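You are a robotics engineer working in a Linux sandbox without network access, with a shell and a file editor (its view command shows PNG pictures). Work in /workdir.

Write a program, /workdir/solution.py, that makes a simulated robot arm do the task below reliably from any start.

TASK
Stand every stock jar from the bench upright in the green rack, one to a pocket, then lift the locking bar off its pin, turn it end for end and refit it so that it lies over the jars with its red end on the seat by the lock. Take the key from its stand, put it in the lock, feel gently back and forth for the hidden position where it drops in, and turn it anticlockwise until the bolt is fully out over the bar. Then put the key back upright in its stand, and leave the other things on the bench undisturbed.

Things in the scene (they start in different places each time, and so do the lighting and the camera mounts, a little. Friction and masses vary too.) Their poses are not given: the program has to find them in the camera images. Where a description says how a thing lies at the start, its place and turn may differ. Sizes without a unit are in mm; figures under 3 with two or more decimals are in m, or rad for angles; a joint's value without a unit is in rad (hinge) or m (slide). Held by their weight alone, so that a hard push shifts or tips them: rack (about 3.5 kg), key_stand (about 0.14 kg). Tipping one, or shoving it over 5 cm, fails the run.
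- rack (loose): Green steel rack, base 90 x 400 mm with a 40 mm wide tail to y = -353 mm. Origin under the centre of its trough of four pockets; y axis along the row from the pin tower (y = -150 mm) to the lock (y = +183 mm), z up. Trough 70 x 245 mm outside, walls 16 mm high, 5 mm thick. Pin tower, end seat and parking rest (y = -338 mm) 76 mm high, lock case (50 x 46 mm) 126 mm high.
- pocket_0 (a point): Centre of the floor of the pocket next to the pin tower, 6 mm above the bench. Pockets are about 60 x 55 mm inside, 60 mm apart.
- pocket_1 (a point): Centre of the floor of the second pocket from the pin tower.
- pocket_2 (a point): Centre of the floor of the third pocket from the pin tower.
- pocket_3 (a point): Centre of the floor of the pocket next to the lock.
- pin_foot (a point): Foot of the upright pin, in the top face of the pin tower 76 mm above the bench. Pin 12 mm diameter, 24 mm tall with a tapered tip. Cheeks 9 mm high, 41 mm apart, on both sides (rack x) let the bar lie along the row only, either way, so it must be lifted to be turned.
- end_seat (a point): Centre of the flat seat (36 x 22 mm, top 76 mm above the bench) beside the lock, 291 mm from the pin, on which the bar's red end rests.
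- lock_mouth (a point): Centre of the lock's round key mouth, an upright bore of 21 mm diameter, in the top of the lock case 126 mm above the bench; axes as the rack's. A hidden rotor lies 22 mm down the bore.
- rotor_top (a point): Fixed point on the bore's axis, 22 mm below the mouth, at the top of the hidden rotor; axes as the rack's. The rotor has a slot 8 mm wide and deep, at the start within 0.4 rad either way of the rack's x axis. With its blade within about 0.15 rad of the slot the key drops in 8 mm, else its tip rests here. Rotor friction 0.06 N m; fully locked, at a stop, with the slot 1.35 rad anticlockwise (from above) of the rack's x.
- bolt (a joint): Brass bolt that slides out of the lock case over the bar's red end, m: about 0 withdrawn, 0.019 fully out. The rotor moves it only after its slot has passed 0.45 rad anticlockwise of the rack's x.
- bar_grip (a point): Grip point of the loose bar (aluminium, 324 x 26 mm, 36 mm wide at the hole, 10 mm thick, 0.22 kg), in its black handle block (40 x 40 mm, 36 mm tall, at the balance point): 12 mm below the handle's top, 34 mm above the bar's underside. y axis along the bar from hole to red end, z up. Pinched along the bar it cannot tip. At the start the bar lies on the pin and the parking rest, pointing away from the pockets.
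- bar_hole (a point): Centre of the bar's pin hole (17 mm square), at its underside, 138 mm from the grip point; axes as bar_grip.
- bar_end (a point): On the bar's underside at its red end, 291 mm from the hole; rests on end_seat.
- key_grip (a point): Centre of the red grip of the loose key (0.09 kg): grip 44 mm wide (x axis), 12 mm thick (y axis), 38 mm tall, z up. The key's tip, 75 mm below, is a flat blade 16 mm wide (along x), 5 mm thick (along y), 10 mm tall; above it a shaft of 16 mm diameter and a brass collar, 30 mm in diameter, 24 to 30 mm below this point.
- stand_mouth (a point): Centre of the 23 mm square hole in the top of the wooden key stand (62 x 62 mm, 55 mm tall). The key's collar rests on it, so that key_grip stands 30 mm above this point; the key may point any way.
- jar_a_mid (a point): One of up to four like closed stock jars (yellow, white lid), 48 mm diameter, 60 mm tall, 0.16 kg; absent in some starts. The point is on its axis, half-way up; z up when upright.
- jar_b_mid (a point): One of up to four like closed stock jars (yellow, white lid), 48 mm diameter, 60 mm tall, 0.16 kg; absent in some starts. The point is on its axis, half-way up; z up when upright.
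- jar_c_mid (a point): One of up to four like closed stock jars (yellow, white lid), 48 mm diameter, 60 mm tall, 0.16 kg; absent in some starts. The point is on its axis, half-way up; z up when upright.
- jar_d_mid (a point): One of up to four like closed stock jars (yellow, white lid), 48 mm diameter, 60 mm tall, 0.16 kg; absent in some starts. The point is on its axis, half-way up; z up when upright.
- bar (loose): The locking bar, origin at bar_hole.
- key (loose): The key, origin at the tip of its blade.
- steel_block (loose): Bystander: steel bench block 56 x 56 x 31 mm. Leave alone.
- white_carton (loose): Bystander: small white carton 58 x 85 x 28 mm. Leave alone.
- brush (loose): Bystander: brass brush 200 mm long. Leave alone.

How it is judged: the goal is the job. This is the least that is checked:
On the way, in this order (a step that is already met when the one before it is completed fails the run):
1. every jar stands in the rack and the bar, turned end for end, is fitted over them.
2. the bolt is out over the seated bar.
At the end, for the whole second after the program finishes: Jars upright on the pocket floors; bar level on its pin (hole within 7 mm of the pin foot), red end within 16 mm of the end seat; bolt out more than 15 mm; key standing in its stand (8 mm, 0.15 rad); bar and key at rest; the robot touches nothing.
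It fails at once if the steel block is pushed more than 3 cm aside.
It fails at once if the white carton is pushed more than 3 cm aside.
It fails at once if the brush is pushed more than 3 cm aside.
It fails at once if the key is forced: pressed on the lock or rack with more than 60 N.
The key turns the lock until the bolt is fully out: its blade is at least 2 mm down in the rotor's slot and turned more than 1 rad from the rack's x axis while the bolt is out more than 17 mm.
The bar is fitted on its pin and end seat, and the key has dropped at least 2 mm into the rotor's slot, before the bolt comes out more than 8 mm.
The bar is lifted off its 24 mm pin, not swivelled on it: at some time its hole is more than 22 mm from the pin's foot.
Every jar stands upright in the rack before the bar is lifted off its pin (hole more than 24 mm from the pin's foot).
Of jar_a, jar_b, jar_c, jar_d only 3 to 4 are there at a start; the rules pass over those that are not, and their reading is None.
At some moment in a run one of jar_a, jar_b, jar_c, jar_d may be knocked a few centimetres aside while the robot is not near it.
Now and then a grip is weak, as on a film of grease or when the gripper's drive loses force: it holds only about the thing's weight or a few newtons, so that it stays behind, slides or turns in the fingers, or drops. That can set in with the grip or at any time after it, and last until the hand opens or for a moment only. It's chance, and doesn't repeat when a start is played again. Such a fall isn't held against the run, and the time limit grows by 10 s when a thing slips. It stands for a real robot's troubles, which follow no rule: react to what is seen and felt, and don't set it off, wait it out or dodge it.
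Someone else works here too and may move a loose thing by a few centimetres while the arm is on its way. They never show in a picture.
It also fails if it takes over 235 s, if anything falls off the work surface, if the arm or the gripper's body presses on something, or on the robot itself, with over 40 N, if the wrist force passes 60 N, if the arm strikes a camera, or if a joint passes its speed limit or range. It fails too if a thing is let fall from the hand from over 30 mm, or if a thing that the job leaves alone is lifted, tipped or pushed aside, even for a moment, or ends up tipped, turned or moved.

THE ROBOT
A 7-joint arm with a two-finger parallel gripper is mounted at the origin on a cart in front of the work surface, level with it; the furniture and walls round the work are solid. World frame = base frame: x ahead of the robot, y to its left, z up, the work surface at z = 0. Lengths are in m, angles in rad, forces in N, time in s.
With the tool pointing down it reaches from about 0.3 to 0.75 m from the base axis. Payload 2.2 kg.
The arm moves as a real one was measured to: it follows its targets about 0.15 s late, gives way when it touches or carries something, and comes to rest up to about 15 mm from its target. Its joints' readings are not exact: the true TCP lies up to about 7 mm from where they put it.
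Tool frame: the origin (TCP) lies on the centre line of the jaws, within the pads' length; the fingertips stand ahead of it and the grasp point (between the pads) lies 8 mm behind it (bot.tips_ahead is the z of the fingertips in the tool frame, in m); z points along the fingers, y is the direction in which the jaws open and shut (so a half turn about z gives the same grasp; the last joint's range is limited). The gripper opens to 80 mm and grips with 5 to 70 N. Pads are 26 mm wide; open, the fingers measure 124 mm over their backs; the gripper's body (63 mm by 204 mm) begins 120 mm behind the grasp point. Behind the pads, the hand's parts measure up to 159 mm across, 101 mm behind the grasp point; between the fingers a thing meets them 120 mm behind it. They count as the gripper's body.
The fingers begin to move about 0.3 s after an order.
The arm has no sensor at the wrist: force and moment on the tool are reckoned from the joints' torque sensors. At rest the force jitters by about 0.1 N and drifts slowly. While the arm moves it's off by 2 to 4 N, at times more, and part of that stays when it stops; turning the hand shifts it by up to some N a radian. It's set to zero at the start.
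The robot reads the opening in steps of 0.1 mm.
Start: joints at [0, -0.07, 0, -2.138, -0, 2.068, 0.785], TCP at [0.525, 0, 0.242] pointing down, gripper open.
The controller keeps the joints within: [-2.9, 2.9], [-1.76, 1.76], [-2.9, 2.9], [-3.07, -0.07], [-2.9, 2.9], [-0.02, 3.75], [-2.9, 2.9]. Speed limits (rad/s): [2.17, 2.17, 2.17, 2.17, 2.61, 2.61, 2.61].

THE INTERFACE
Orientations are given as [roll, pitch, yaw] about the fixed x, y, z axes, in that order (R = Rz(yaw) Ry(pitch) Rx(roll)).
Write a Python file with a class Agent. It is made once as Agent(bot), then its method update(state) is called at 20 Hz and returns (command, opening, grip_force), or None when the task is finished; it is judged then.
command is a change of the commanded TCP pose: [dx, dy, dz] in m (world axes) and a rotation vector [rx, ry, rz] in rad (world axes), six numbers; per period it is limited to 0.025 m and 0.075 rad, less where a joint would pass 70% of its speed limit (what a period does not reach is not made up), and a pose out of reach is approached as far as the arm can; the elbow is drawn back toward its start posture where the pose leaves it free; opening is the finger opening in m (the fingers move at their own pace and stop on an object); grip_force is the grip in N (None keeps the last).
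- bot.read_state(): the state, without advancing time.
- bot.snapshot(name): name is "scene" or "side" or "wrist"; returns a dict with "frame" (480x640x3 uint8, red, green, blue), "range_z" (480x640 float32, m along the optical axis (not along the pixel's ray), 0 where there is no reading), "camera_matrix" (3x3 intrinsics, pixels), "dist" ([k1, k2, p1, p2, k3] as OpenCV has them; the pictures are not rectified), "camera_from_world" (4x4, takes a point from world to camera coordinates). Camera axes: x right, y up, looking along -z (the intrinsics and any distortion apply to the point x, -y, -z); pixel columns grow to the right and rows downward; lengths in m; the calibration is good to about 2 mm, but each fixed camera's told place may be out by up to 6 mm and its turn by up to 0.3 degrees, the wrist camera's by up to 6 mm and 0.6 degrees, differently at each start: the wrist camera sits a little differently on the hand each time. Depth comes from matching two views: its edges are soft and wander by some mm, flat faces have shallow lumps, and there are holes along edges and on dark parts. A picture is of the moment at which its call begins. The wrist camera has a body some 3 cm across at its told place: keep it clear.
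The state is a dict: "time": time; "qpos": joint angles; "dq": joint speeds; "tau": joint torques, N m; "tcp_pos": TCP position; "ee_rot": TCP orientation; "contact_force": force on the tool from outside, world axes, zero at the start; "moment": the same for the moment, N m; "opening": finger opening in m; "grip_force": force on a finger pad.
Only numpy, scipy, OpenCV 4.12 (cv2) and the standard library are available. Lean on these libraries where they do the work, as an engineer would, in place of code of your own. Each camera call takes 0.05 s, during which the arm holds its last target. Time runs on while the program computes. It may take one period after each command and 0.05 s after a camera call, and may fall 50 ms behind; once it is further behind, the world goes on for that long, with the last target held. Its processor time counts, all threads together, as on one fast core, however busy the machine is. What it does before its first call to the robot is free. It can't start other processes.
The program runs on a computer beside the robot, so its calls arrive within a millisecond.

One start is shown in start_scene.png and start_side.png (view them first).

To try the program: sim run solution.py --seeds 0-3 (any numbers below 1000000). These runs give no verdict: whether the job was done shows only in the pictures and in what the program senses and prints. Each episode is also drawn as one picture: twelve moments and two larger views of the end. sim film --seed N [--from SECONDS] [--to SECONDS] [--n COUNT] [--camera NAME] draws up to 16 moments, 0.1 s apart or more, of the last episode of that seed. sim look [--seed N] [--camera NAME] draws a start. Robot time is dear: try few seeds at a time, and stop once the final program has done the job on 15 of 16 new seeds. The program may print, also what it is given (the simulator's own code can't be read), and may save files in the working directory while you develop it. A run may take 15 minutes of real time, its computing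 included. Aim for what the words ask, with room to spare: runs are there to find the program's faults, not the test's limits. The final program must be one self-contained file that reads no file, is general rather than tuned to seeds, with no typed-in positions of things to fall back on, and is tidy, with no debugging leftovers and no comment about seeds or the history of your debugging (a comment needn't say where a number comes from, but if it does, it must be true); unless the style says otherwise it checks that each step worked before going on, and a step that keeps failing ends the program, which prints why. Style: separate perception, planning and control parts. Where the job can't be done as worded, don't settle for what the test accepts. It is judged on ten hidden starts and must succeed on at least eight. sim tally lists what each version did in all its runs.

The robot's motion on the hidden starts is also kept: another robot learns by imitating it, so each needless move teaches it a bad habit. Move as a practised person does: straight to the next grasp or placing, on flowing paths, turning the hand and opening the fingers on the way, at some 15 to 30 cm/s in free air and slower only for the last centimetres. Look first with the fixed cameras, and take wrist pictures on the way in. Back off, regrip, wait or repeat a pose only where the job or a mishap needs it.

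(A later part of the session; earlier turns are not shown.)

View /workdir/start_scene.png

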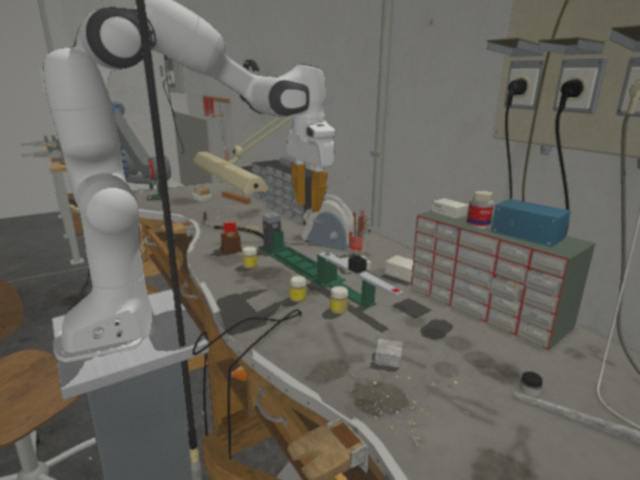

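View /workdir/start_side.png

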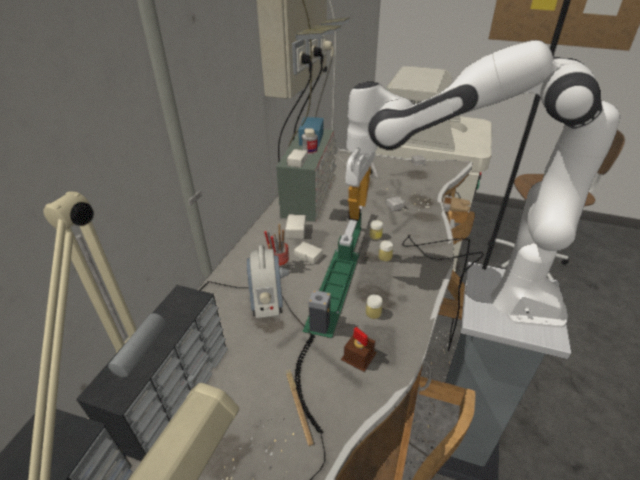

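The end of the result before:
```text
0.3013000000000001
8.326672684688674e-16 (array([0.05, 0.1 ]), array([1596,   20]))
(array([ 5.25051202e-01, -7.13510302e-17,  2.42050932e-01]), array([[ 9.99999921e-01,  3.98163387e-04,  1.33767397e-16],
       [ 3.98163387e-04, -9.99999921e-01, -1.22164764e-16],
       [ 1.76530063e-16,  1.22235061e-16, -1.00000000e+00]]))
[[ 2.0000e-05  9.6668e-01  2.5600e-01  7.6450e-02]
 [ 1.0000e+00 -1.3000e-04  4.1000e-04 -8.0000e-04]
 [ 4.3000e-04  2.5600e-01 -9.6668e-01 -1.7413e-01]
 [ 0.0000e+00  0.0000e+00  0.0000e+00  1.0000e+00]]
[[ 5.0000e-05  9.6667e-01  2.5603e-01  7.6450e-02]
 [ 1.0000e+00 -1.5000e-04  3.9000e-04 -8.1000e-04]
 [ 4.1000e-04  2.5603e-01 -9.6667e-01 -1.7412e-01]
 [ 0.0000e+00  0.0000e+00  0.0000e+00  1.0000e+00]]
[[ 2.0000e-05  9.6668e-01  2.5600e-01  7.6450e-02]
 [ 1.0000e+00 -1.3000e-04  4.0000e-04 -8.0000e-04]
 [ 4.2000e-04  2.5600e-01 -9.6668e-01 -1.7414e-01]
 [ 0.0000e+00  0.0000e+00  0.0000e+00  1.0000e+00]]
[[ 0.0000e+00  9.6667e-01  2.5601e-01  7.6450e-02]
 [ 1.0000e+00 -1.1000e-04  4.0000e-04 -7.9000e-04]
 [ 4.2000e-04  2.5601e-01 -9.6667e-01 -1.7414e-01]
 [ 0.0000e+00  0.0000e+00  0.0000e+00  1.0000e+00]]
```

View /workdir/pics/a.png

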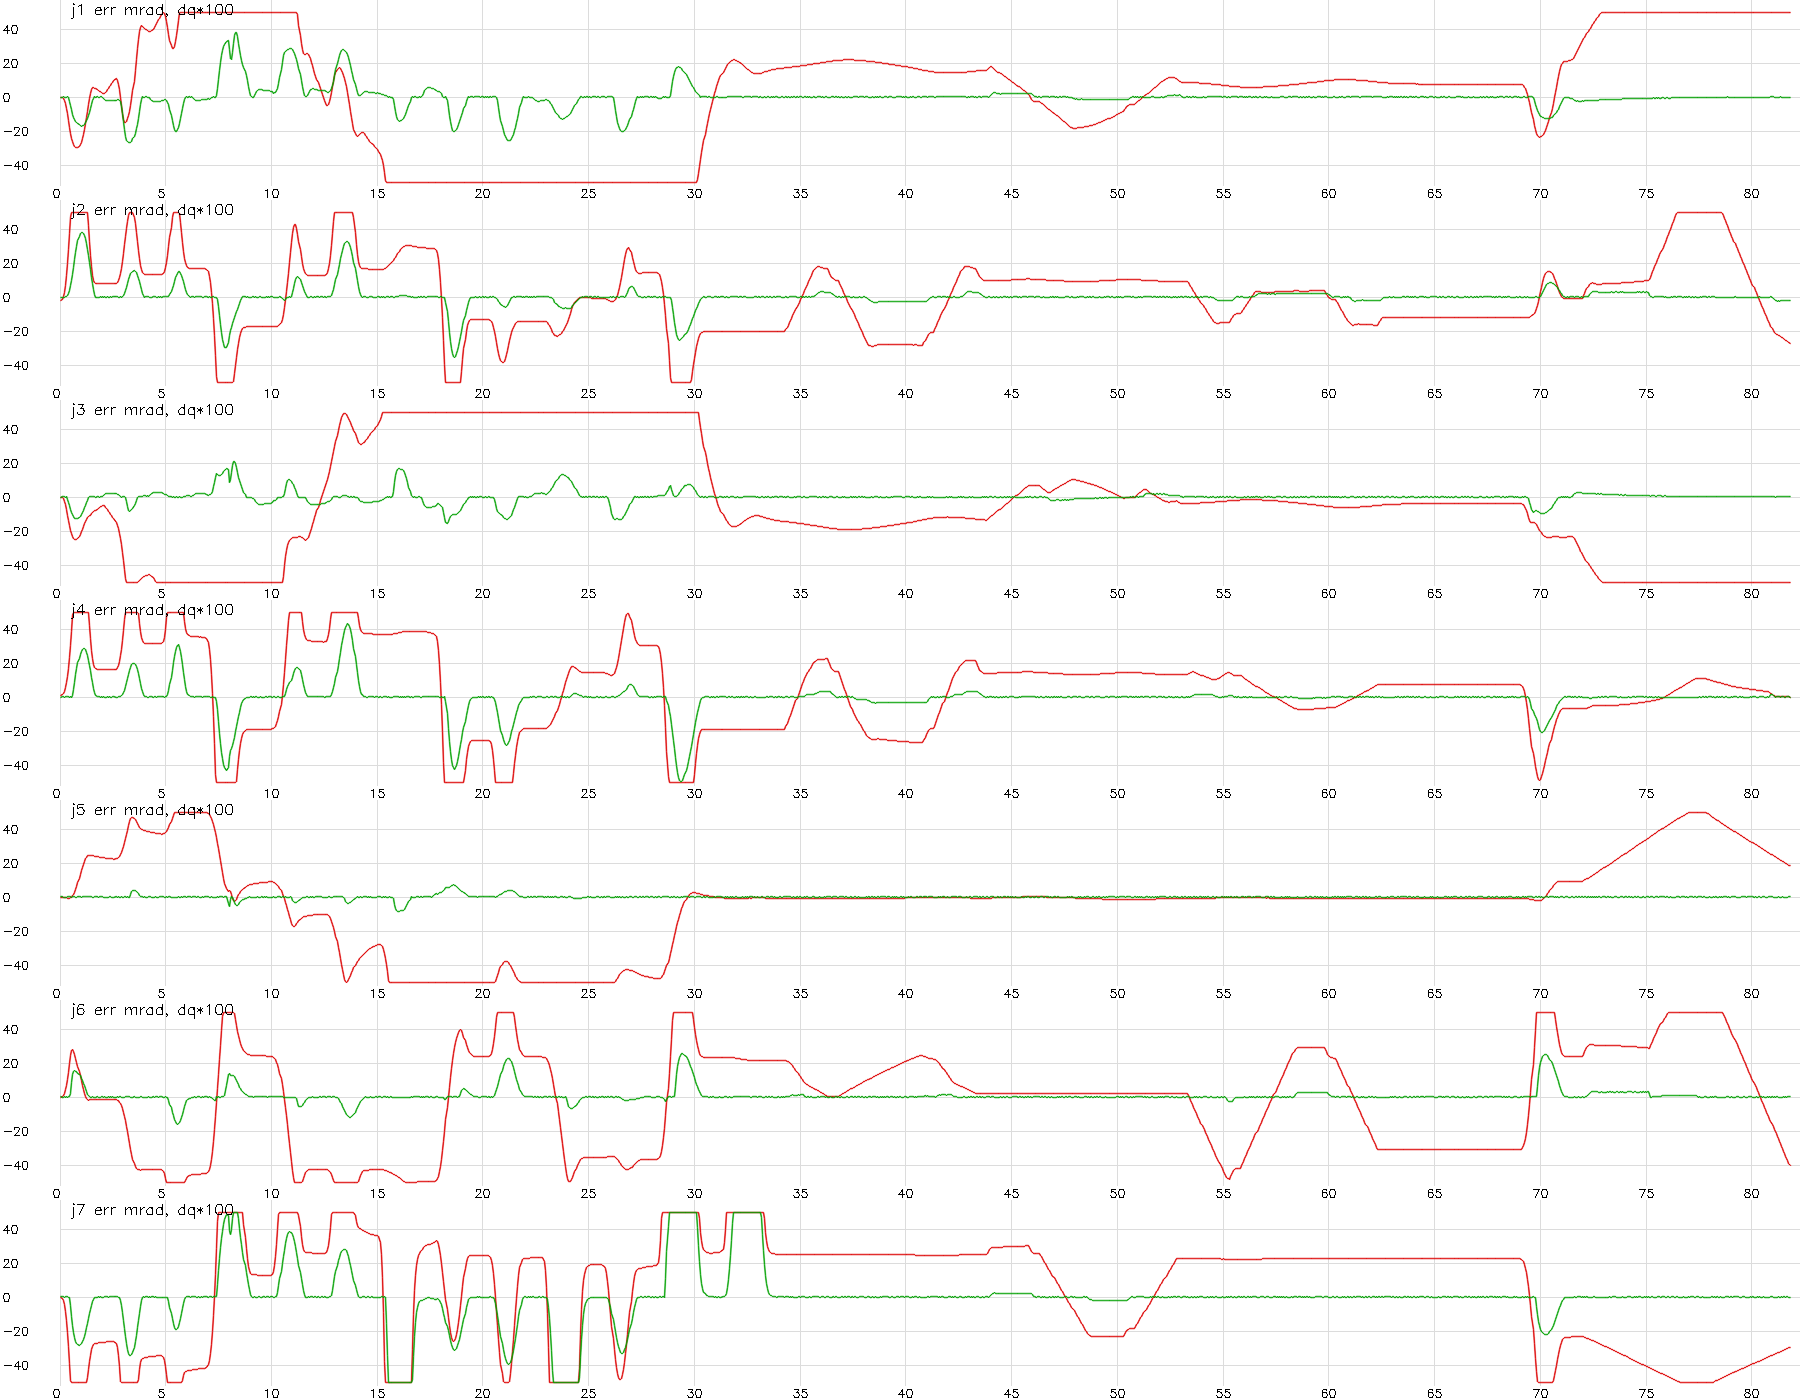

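```bash
cd /workdir; sed -i 's/^TOOL=.*/TOOL=0.3013/' dev/kin.py; cat > dev/s5.py <<'E'
from util import *
from kin import *
from scipy.optimize import least_squares
log,shots=pickle.load(open('data/explore.pkl','rb'))
g=lambda k:np.array([l[k] for l in log]); t=g('time'); q=g('qpos'); dq=g('dq')
q0=np.array([0,-.07,0,-2.138,0,2.068,.785])
cmd=g('cmd')-[.525,0,.242]+fk(q0)[0]; cy=np.cumsum(np.clip(np.diff(np.r_[0,g('cyaw')]),-.075,.075))
def targets(gain):
  qt=q0.copy(); Q=[]
  for i in range(len(t)):
    Rd=Ro.from_euler('z',cy[i]).as_matrix()@fk(q0)[1]
    for k in range(2):
        p,R,J=fk(qt); e=np.r_[cmd[i]-p,Ro.from_matrix(Rd@R.T).as_rotvec()]; Jp=np.linalg.pinv(J)
        qt=qt+Jp@e+(np.eye(7)-Jp@J)@((q0-qt)*W)*(k==0)*gain
    Q.append(qt)
  return np.array(Q)
for W in (np.ones(7),np.array([1,1,1,1,1,1,0]),np.array([0,0,1,0,0,0,0]),np.array([1,0,1,0,0,0,0]),np.array([0,0,1,0,1,0,0])):
  for gain in (.01,.025,.05,.1):
    Q=targets(gain); print(W,gain,np.abs(Q-q)[:,[0,2]].mean(0).round(3))
plot([('q',t,q[:,[0,2,4]]),('q7',t,q[:,6]),('az',t,np.arctan2(cmd[:,1],cmd[:,0]))],'pics/a.png',H=300)
E
python3 dev/s5.py
```

View /workdir/pics/a.png

```text
[1. 1. 1. 1. 1. 1. 1.] 0.01 [0.071 0.073]
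[1. 1. 1. 1. 1. 1. 1.] 0.025 [0.061 0.061]
[1. 1. 1. 1. 1. 1. 1.] 0.05 [0.059 0.058]
[1. 1. 1. 1. 1. 1. 1.] 0.1 [0.058 0.057]
[1 1 1 1 1 1 0] 0.01 [0.054 0.053]
[1 1 1 1 1 1 0] 0.025 [0.048 0.047]
[1 1 1 1 1 1 0] 0.05 [0.045 0.044]
[1 1 1 1 1 1 0] 0.1 [0.044 0.043]
[0 0 1 0 0 0 0] 0.01 [0.044 0.046]
[0 0 1 0 0 0 0] 0.025 [0.018 0.013]
[0 0 1 0 0 0 0] 0.05 [0.02  0.016]
[0 0 1 0 0 0 0] 0.1 [0.03  0.027]
[1 0 1 0 0 0 0] 0.01 [0.061 0.061]
[1 0 1 0 0 0 0] 0.025 [0.056 0.056]
[1 0 1 0 0 0 0] 0.05 [0.053 0.053]
[1 0 1 0 0 0 0] 0.1 [0.051 0.051]
[0 0 1 0 1 0 0] 0.01 [0.038 0.039]
[0 0 1 0 1 0 0] 0.025 [0.015 0.01 ]
[0 0 1 0 1 0 0] 0.05 [0.021 0.018]
[0 0 1 0 1 0 0] 0.1 [0.031 0.029]
```

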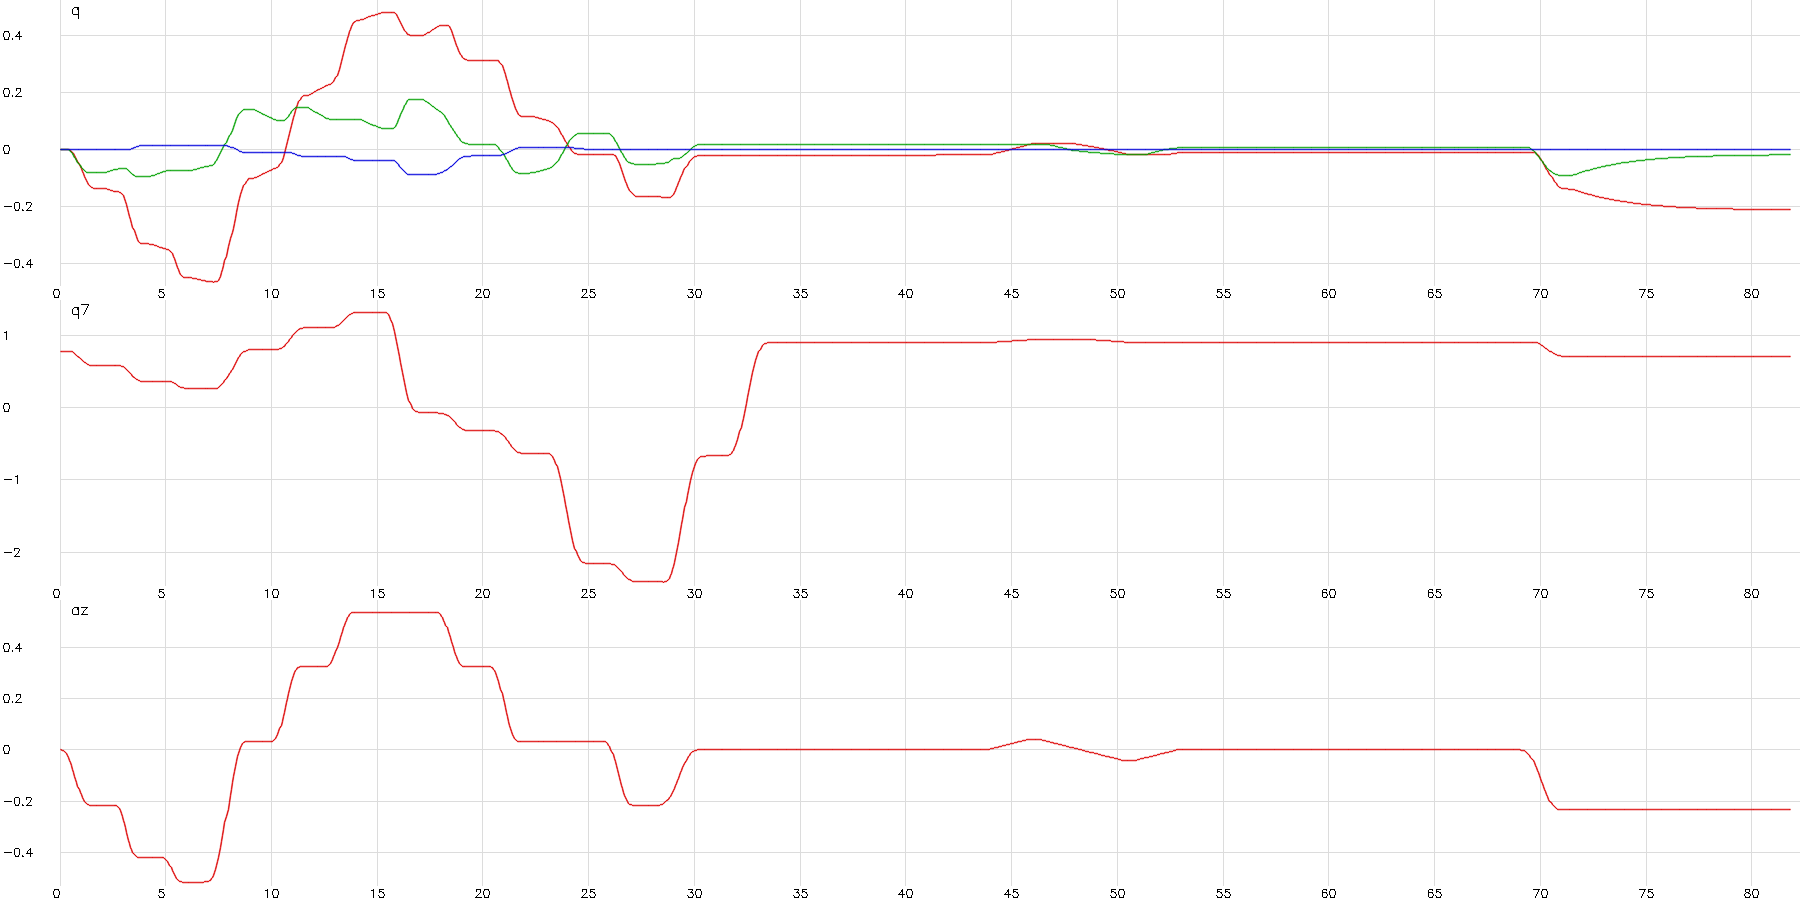

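```bash
cd /workdir; cat > dev/s6.py <<'E'
exec(open('dev/s5.py').read().split('for W in')[0])
W=np.array([0,0,1,0,0,0,0]); Q=targets(.025)
Js=np.array([fk(x)[2] for x in q]); Jf=np.array([fk(x,.107)[2] for x in q]); F=np.c_[g('contact_force'),g('moment')]
# command issued at i acts during i..i+1
for name,JJ in (('tcp',Js),('flange',Jf)):
 for lag in (1,2):
  e=np.roll(Q,lag,0)-q
  press=(t>75)&(t<81)
  def tau(x):
    Kq=x[:7]; Kx=np.repeat(x[7:9],3); Dq=x[9:16]; Dx=np.repeat(x[16:18],3)
    w=np.einsum('nij,nj->ni',JJ,e)*Kx-np.einsum('nij,nj->ni',JJ,dq)*Dx
    return Kq*e-Dq*dq+np.einsum('nij,ni->nj',JJ,w)+np.einsum('nij,ni->nj',Js,F*press[:,None])
  x0=np.r_[40,30,50,25,35,25,10,750,15,4,6,5,5,3,2,1,37,2]
  mv=(abs(dq)>.012)&(abs(dq)<.15)
  def res(y):
    x=x0*np.exp(y[:18]); return np.r_[((tau(x)-y[18:25]*np.sign(dq)-y[25:32])[mv]),y[:18]*1.,y[:7]*10]
  r=least_squares(res,np.r_[np.zeros(18),np.ones(7)*.5,np.zeros(7)],loss='soft_l1',f_scale=.2)
  x=x0*np.exp(r.x[:18]); print(name,lag,r.cost,x.round(1),r.x[18:].round(2))
  if name=='flange' and lag==1: T=tau(x)
plot([('j%d tau, dq*10'%(j+1),t,np.clip(np.c_[T[:,j],dq[:,j]*10],-3,3)) for j in range(7)],'pics/a.png',H=200)
E
python3 dev/s6.py
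```

View /workdir/pics/a.png

```text
tcp 1 31.20776909906547 [ 3.9 10.3  3.2 10.9 11.9 11.6  9.8 19.   1.   1.8  3.1  1.5  3.2  3.1
  2.1  1.3  0.9  0.2] [-0.03  0.09 -0.02  0.16  0.11  0.39  0.24 -0.03 -0.11  0.04  0.07 -0.2
 -0.1   0.05]
tcp 2 29.729695776399318 [ 4.  12.2  3.1 13.4 11.9 13.6  9.9 30.3  1.1  1.7  3.2  1.3  3.3  3.
  2.   1.1  0.7  0.1] [-0.04  0.11 -0.01  0.2   0.09  0.45  0.24 -0.03 -0.14  0.04  0.1  -0.2
 -0.11  0.06]
flange 1 31.145453427939984 [ 3.9  9.9  3.3 10.7 12.  11.   9.8 23.2  1.2  1.8  3.2  1.6  3.1  3.1
  2.2  1.3  1.5  0.2] [-0.02  0.09 -0.03  0.16  0.13  0.35  0.25 -0.03 -0.11  0.04  0.06 -0.19
 -0.1   0.05]
flange 2 29.499458578012547 [ 4.  11.7  3.3 12.7 12.  12.7  9.9 43.9  1.8  1.7  3.3  1.6  3.1  3.
  2.1  1.1  1.9  0.3] [-0.02  0.13 -0.03  0.2   0.12  0.41  0.25 -0.03 -0.16  0.04  0.09 -0.19
 -0.11  0.06]
```

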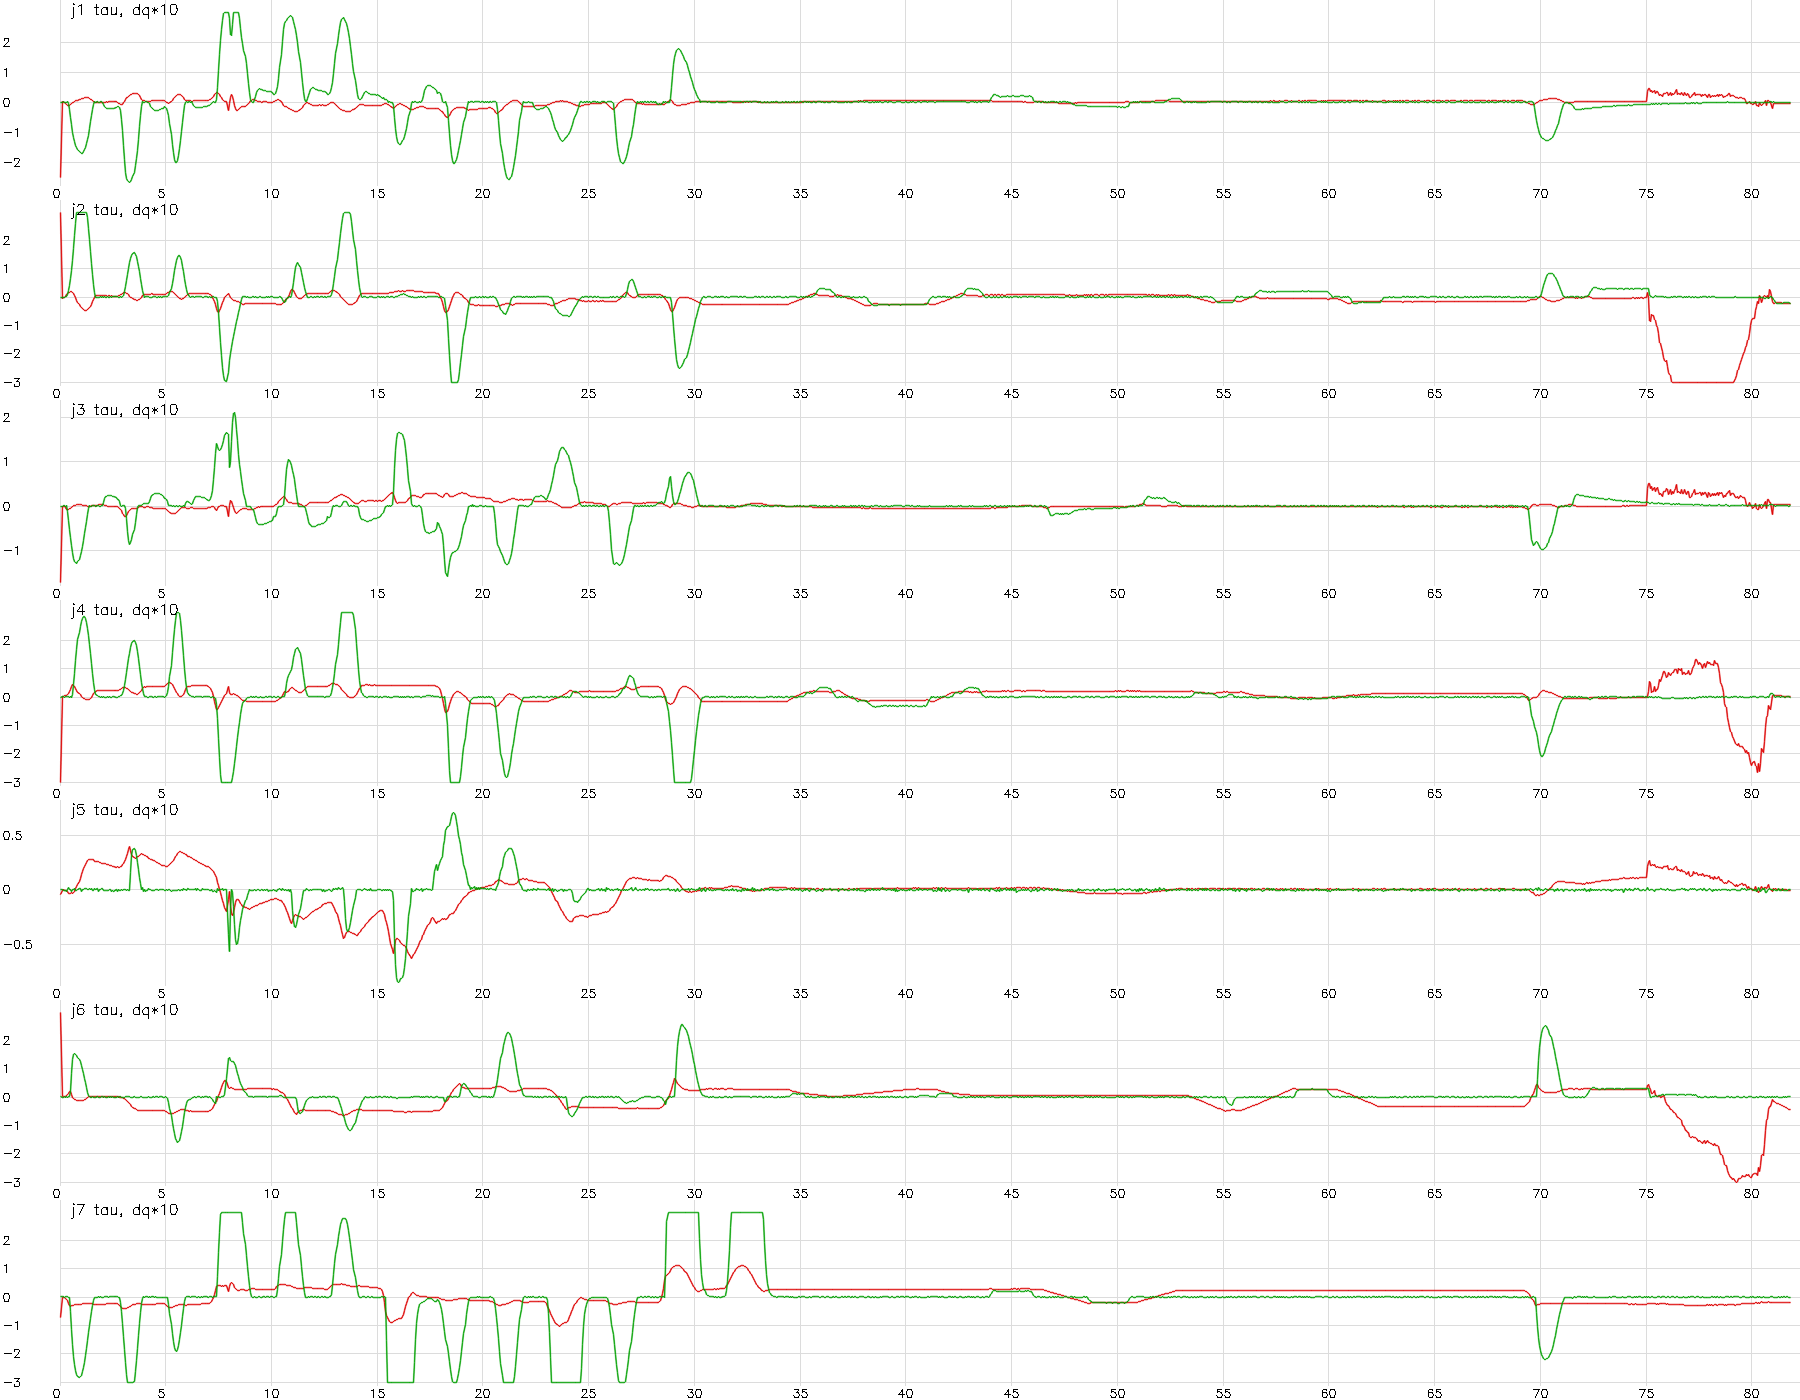

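```bash
cd /workdir; cat > dev/s6.py <<'E'
exec(open('dev/s5.py').read().split('for W in')[0])
Js=np.array([fk(x)[2] for x in q]); Jf=np.array([fk(x,.107)[2] for x in q]); F=np.c_[g('contact_force'),g('moment')]
best=1e9
for W,gn in ((np.array([0,0,1,0,0,0,0]),.025),(np.array([0,0,1,0,1,0,0]),.025),(np.array([0,0,1,0,0,0,0]),.035)):
 Q=targets(gn)
 for name,JJ in (('tcp',Js),('flange',Jf)):
  for lag in (1,):
   e=np.vstack([Q[:lag],Q[:-lag]])-q
   press=(t>75)&(t<81)
   def tau(x):
    Kq=x[:7]; Kx=np.repeat(x[7:9],3); Dq=x[9:16]; Dx=np.repeat(x[16:18],3)
    w=np.einsum('nij,nj->ni',JJ,e)*Kx-np.einsum('nij,nj->ni',JJ,dq)*Dx
    return Kq*e-Dq*dq+np.einsum('nij,ni->nj',JJ,w)+np.einsum('nij,ni->nj',Js,F*press[:,None])
   x0=np.r_[40,30,50,25,35,25,10,750,15,4,6,5,5,3,2,1,37,2]
   mv=(abs(dq)>.012)&(abs(dq)<.1); st=abs(dq)<.005
   def res(y):
    x=x0*np.exp(y[:18]); u=(tau(x)-y[25:32])/y[18:25]; return np.r_[(u-np.sign(dq))[mv],np.maximum(abs(u[st])-1,0)*.5,y[:18]*1.,y[:7]*5]
   r=least_squares(res,np.r_[np.zeros(18),np.ones(7)*1,np.zeros(7)],loss='soft_l1',f_scale=.3)
   x=x0*np.exp(r.x[:18]); print(W,gn,name,lag,round(r.cost,1),x.round(1),r.x[18:].round(2))
   if r.cost<best: best=r.cost; T=tau(x)
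plot([('j%d tau, dq*10'%(j+1),t,np.clip(np.c_[T[:,j],dq[:,j]*10],-4,4)) for j in range(7)],'pics/a.png',H=200)
E
python3 dev/s6.py
```

View /workdir/pics/a.png

```text
[0 0 1 0 0 0 0] 0.025 tcp 1 184.1 [4.930e+01 4.890e+01 5.600e+00 7.370e+01 1.375e+02 3.650e+01 9.500e+00
 2.823e+02 8.700e+00 7.000e-01 1.000e+00 2.000e-01 3.200e+00 2.100e+00
 1.900e+00 7.000e-01 1.460e+01 1.300e+00] [ 5.84  1.15  1.11  2.18  5.3   1.6   0.41  3.06 -0.88 -0.08  0.76 -2.64
 -0.19  0.07]
[0 0 1 0 0 0 0] 0.025 flange 1 179.5 [3.960e+01 4.070e+01 1.990e+01 5.100e+01 6.160e+01 3.880e+01 9.600e+00
 4.708e+02 1.250e+01 4.000e-01 1.700e+00 3.000e-01 2.900e+00 1.100e+00
 1.900e+00 7.000e-01 2.450e+01 2.400e+00] [ 3.16  1.35  2.57  1.84  2.33  1.5   0.48  0.81 -1.03 -0.12  0.75 -1.13
 -0.24  0.09]
[0 0 1 0 1 0 0] 0.025 tcp 1 165.7 [1.983e+02 4.820e+01 2.330e+01 6.840e+01 1.467e+02 3.780e+01 9.800e+00
 2.874e+02 5.600e+00 8.000e-01 1.400e+00 2.000e-01 3.000e+00 2.400e+00
 2.000e+00 8.000e-01 1.600e+01 9.000e-01] [ 5.43  1.08  1.36  2.08  4.32  1.58  0.36  0.2  -0.87 -0.01  0.74 -1.62
 -0.19  0.06]
[0 0 1 0 1 0 0] 0.025 flange 1 162.2 [8.840e+01 4.020e+01 4.830e+01 4.910e+01 5.200e+01 3.920e+01 9.900e+00
 4.334e+02 1.060e+01 5.000e-01 2.100e+00 3.000e-01 2.500e+00 1.200e+00
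 1.900e+00 8.000e-01 2.670e+01 2.300e+00] [ 3.04  1.25  2.41  1.76  1.47  1.5   0.45  0.21 -0.97 -0.01  0.69 -0.51
 -0.25  0.08]
[0 0 1 0 0 0 0] 0.035 tcp 1 108.2 [277.6  49.1  82.3  59.1 111.7  38.5  10.1 252.4   1.6   2.    1.8   0.6
   2.7   2.5   2.    0.9  13.7   0.8] [ 5.73  1.02  1.87  1.85  2.53  1.52  0.29 -0.22 -0.79  0.19  0.62 -0.58
 -0.21  0.04]
[0 0 1 0 0 0 0] 0.035 flange 1 102.7 [313.6  35.3 118.6  47.8  36.6  39.3  10.1 377.4   9.4   2.3   2.    0.8
   2.2   1.1   1.9   0.8  26.3   2.6] [ 6.67  1.08  2.41  1.67  0.74  1.51  0.43 -0.25 -0.86  0.25  0.61 -0.09
 -0.27  0.07]
```

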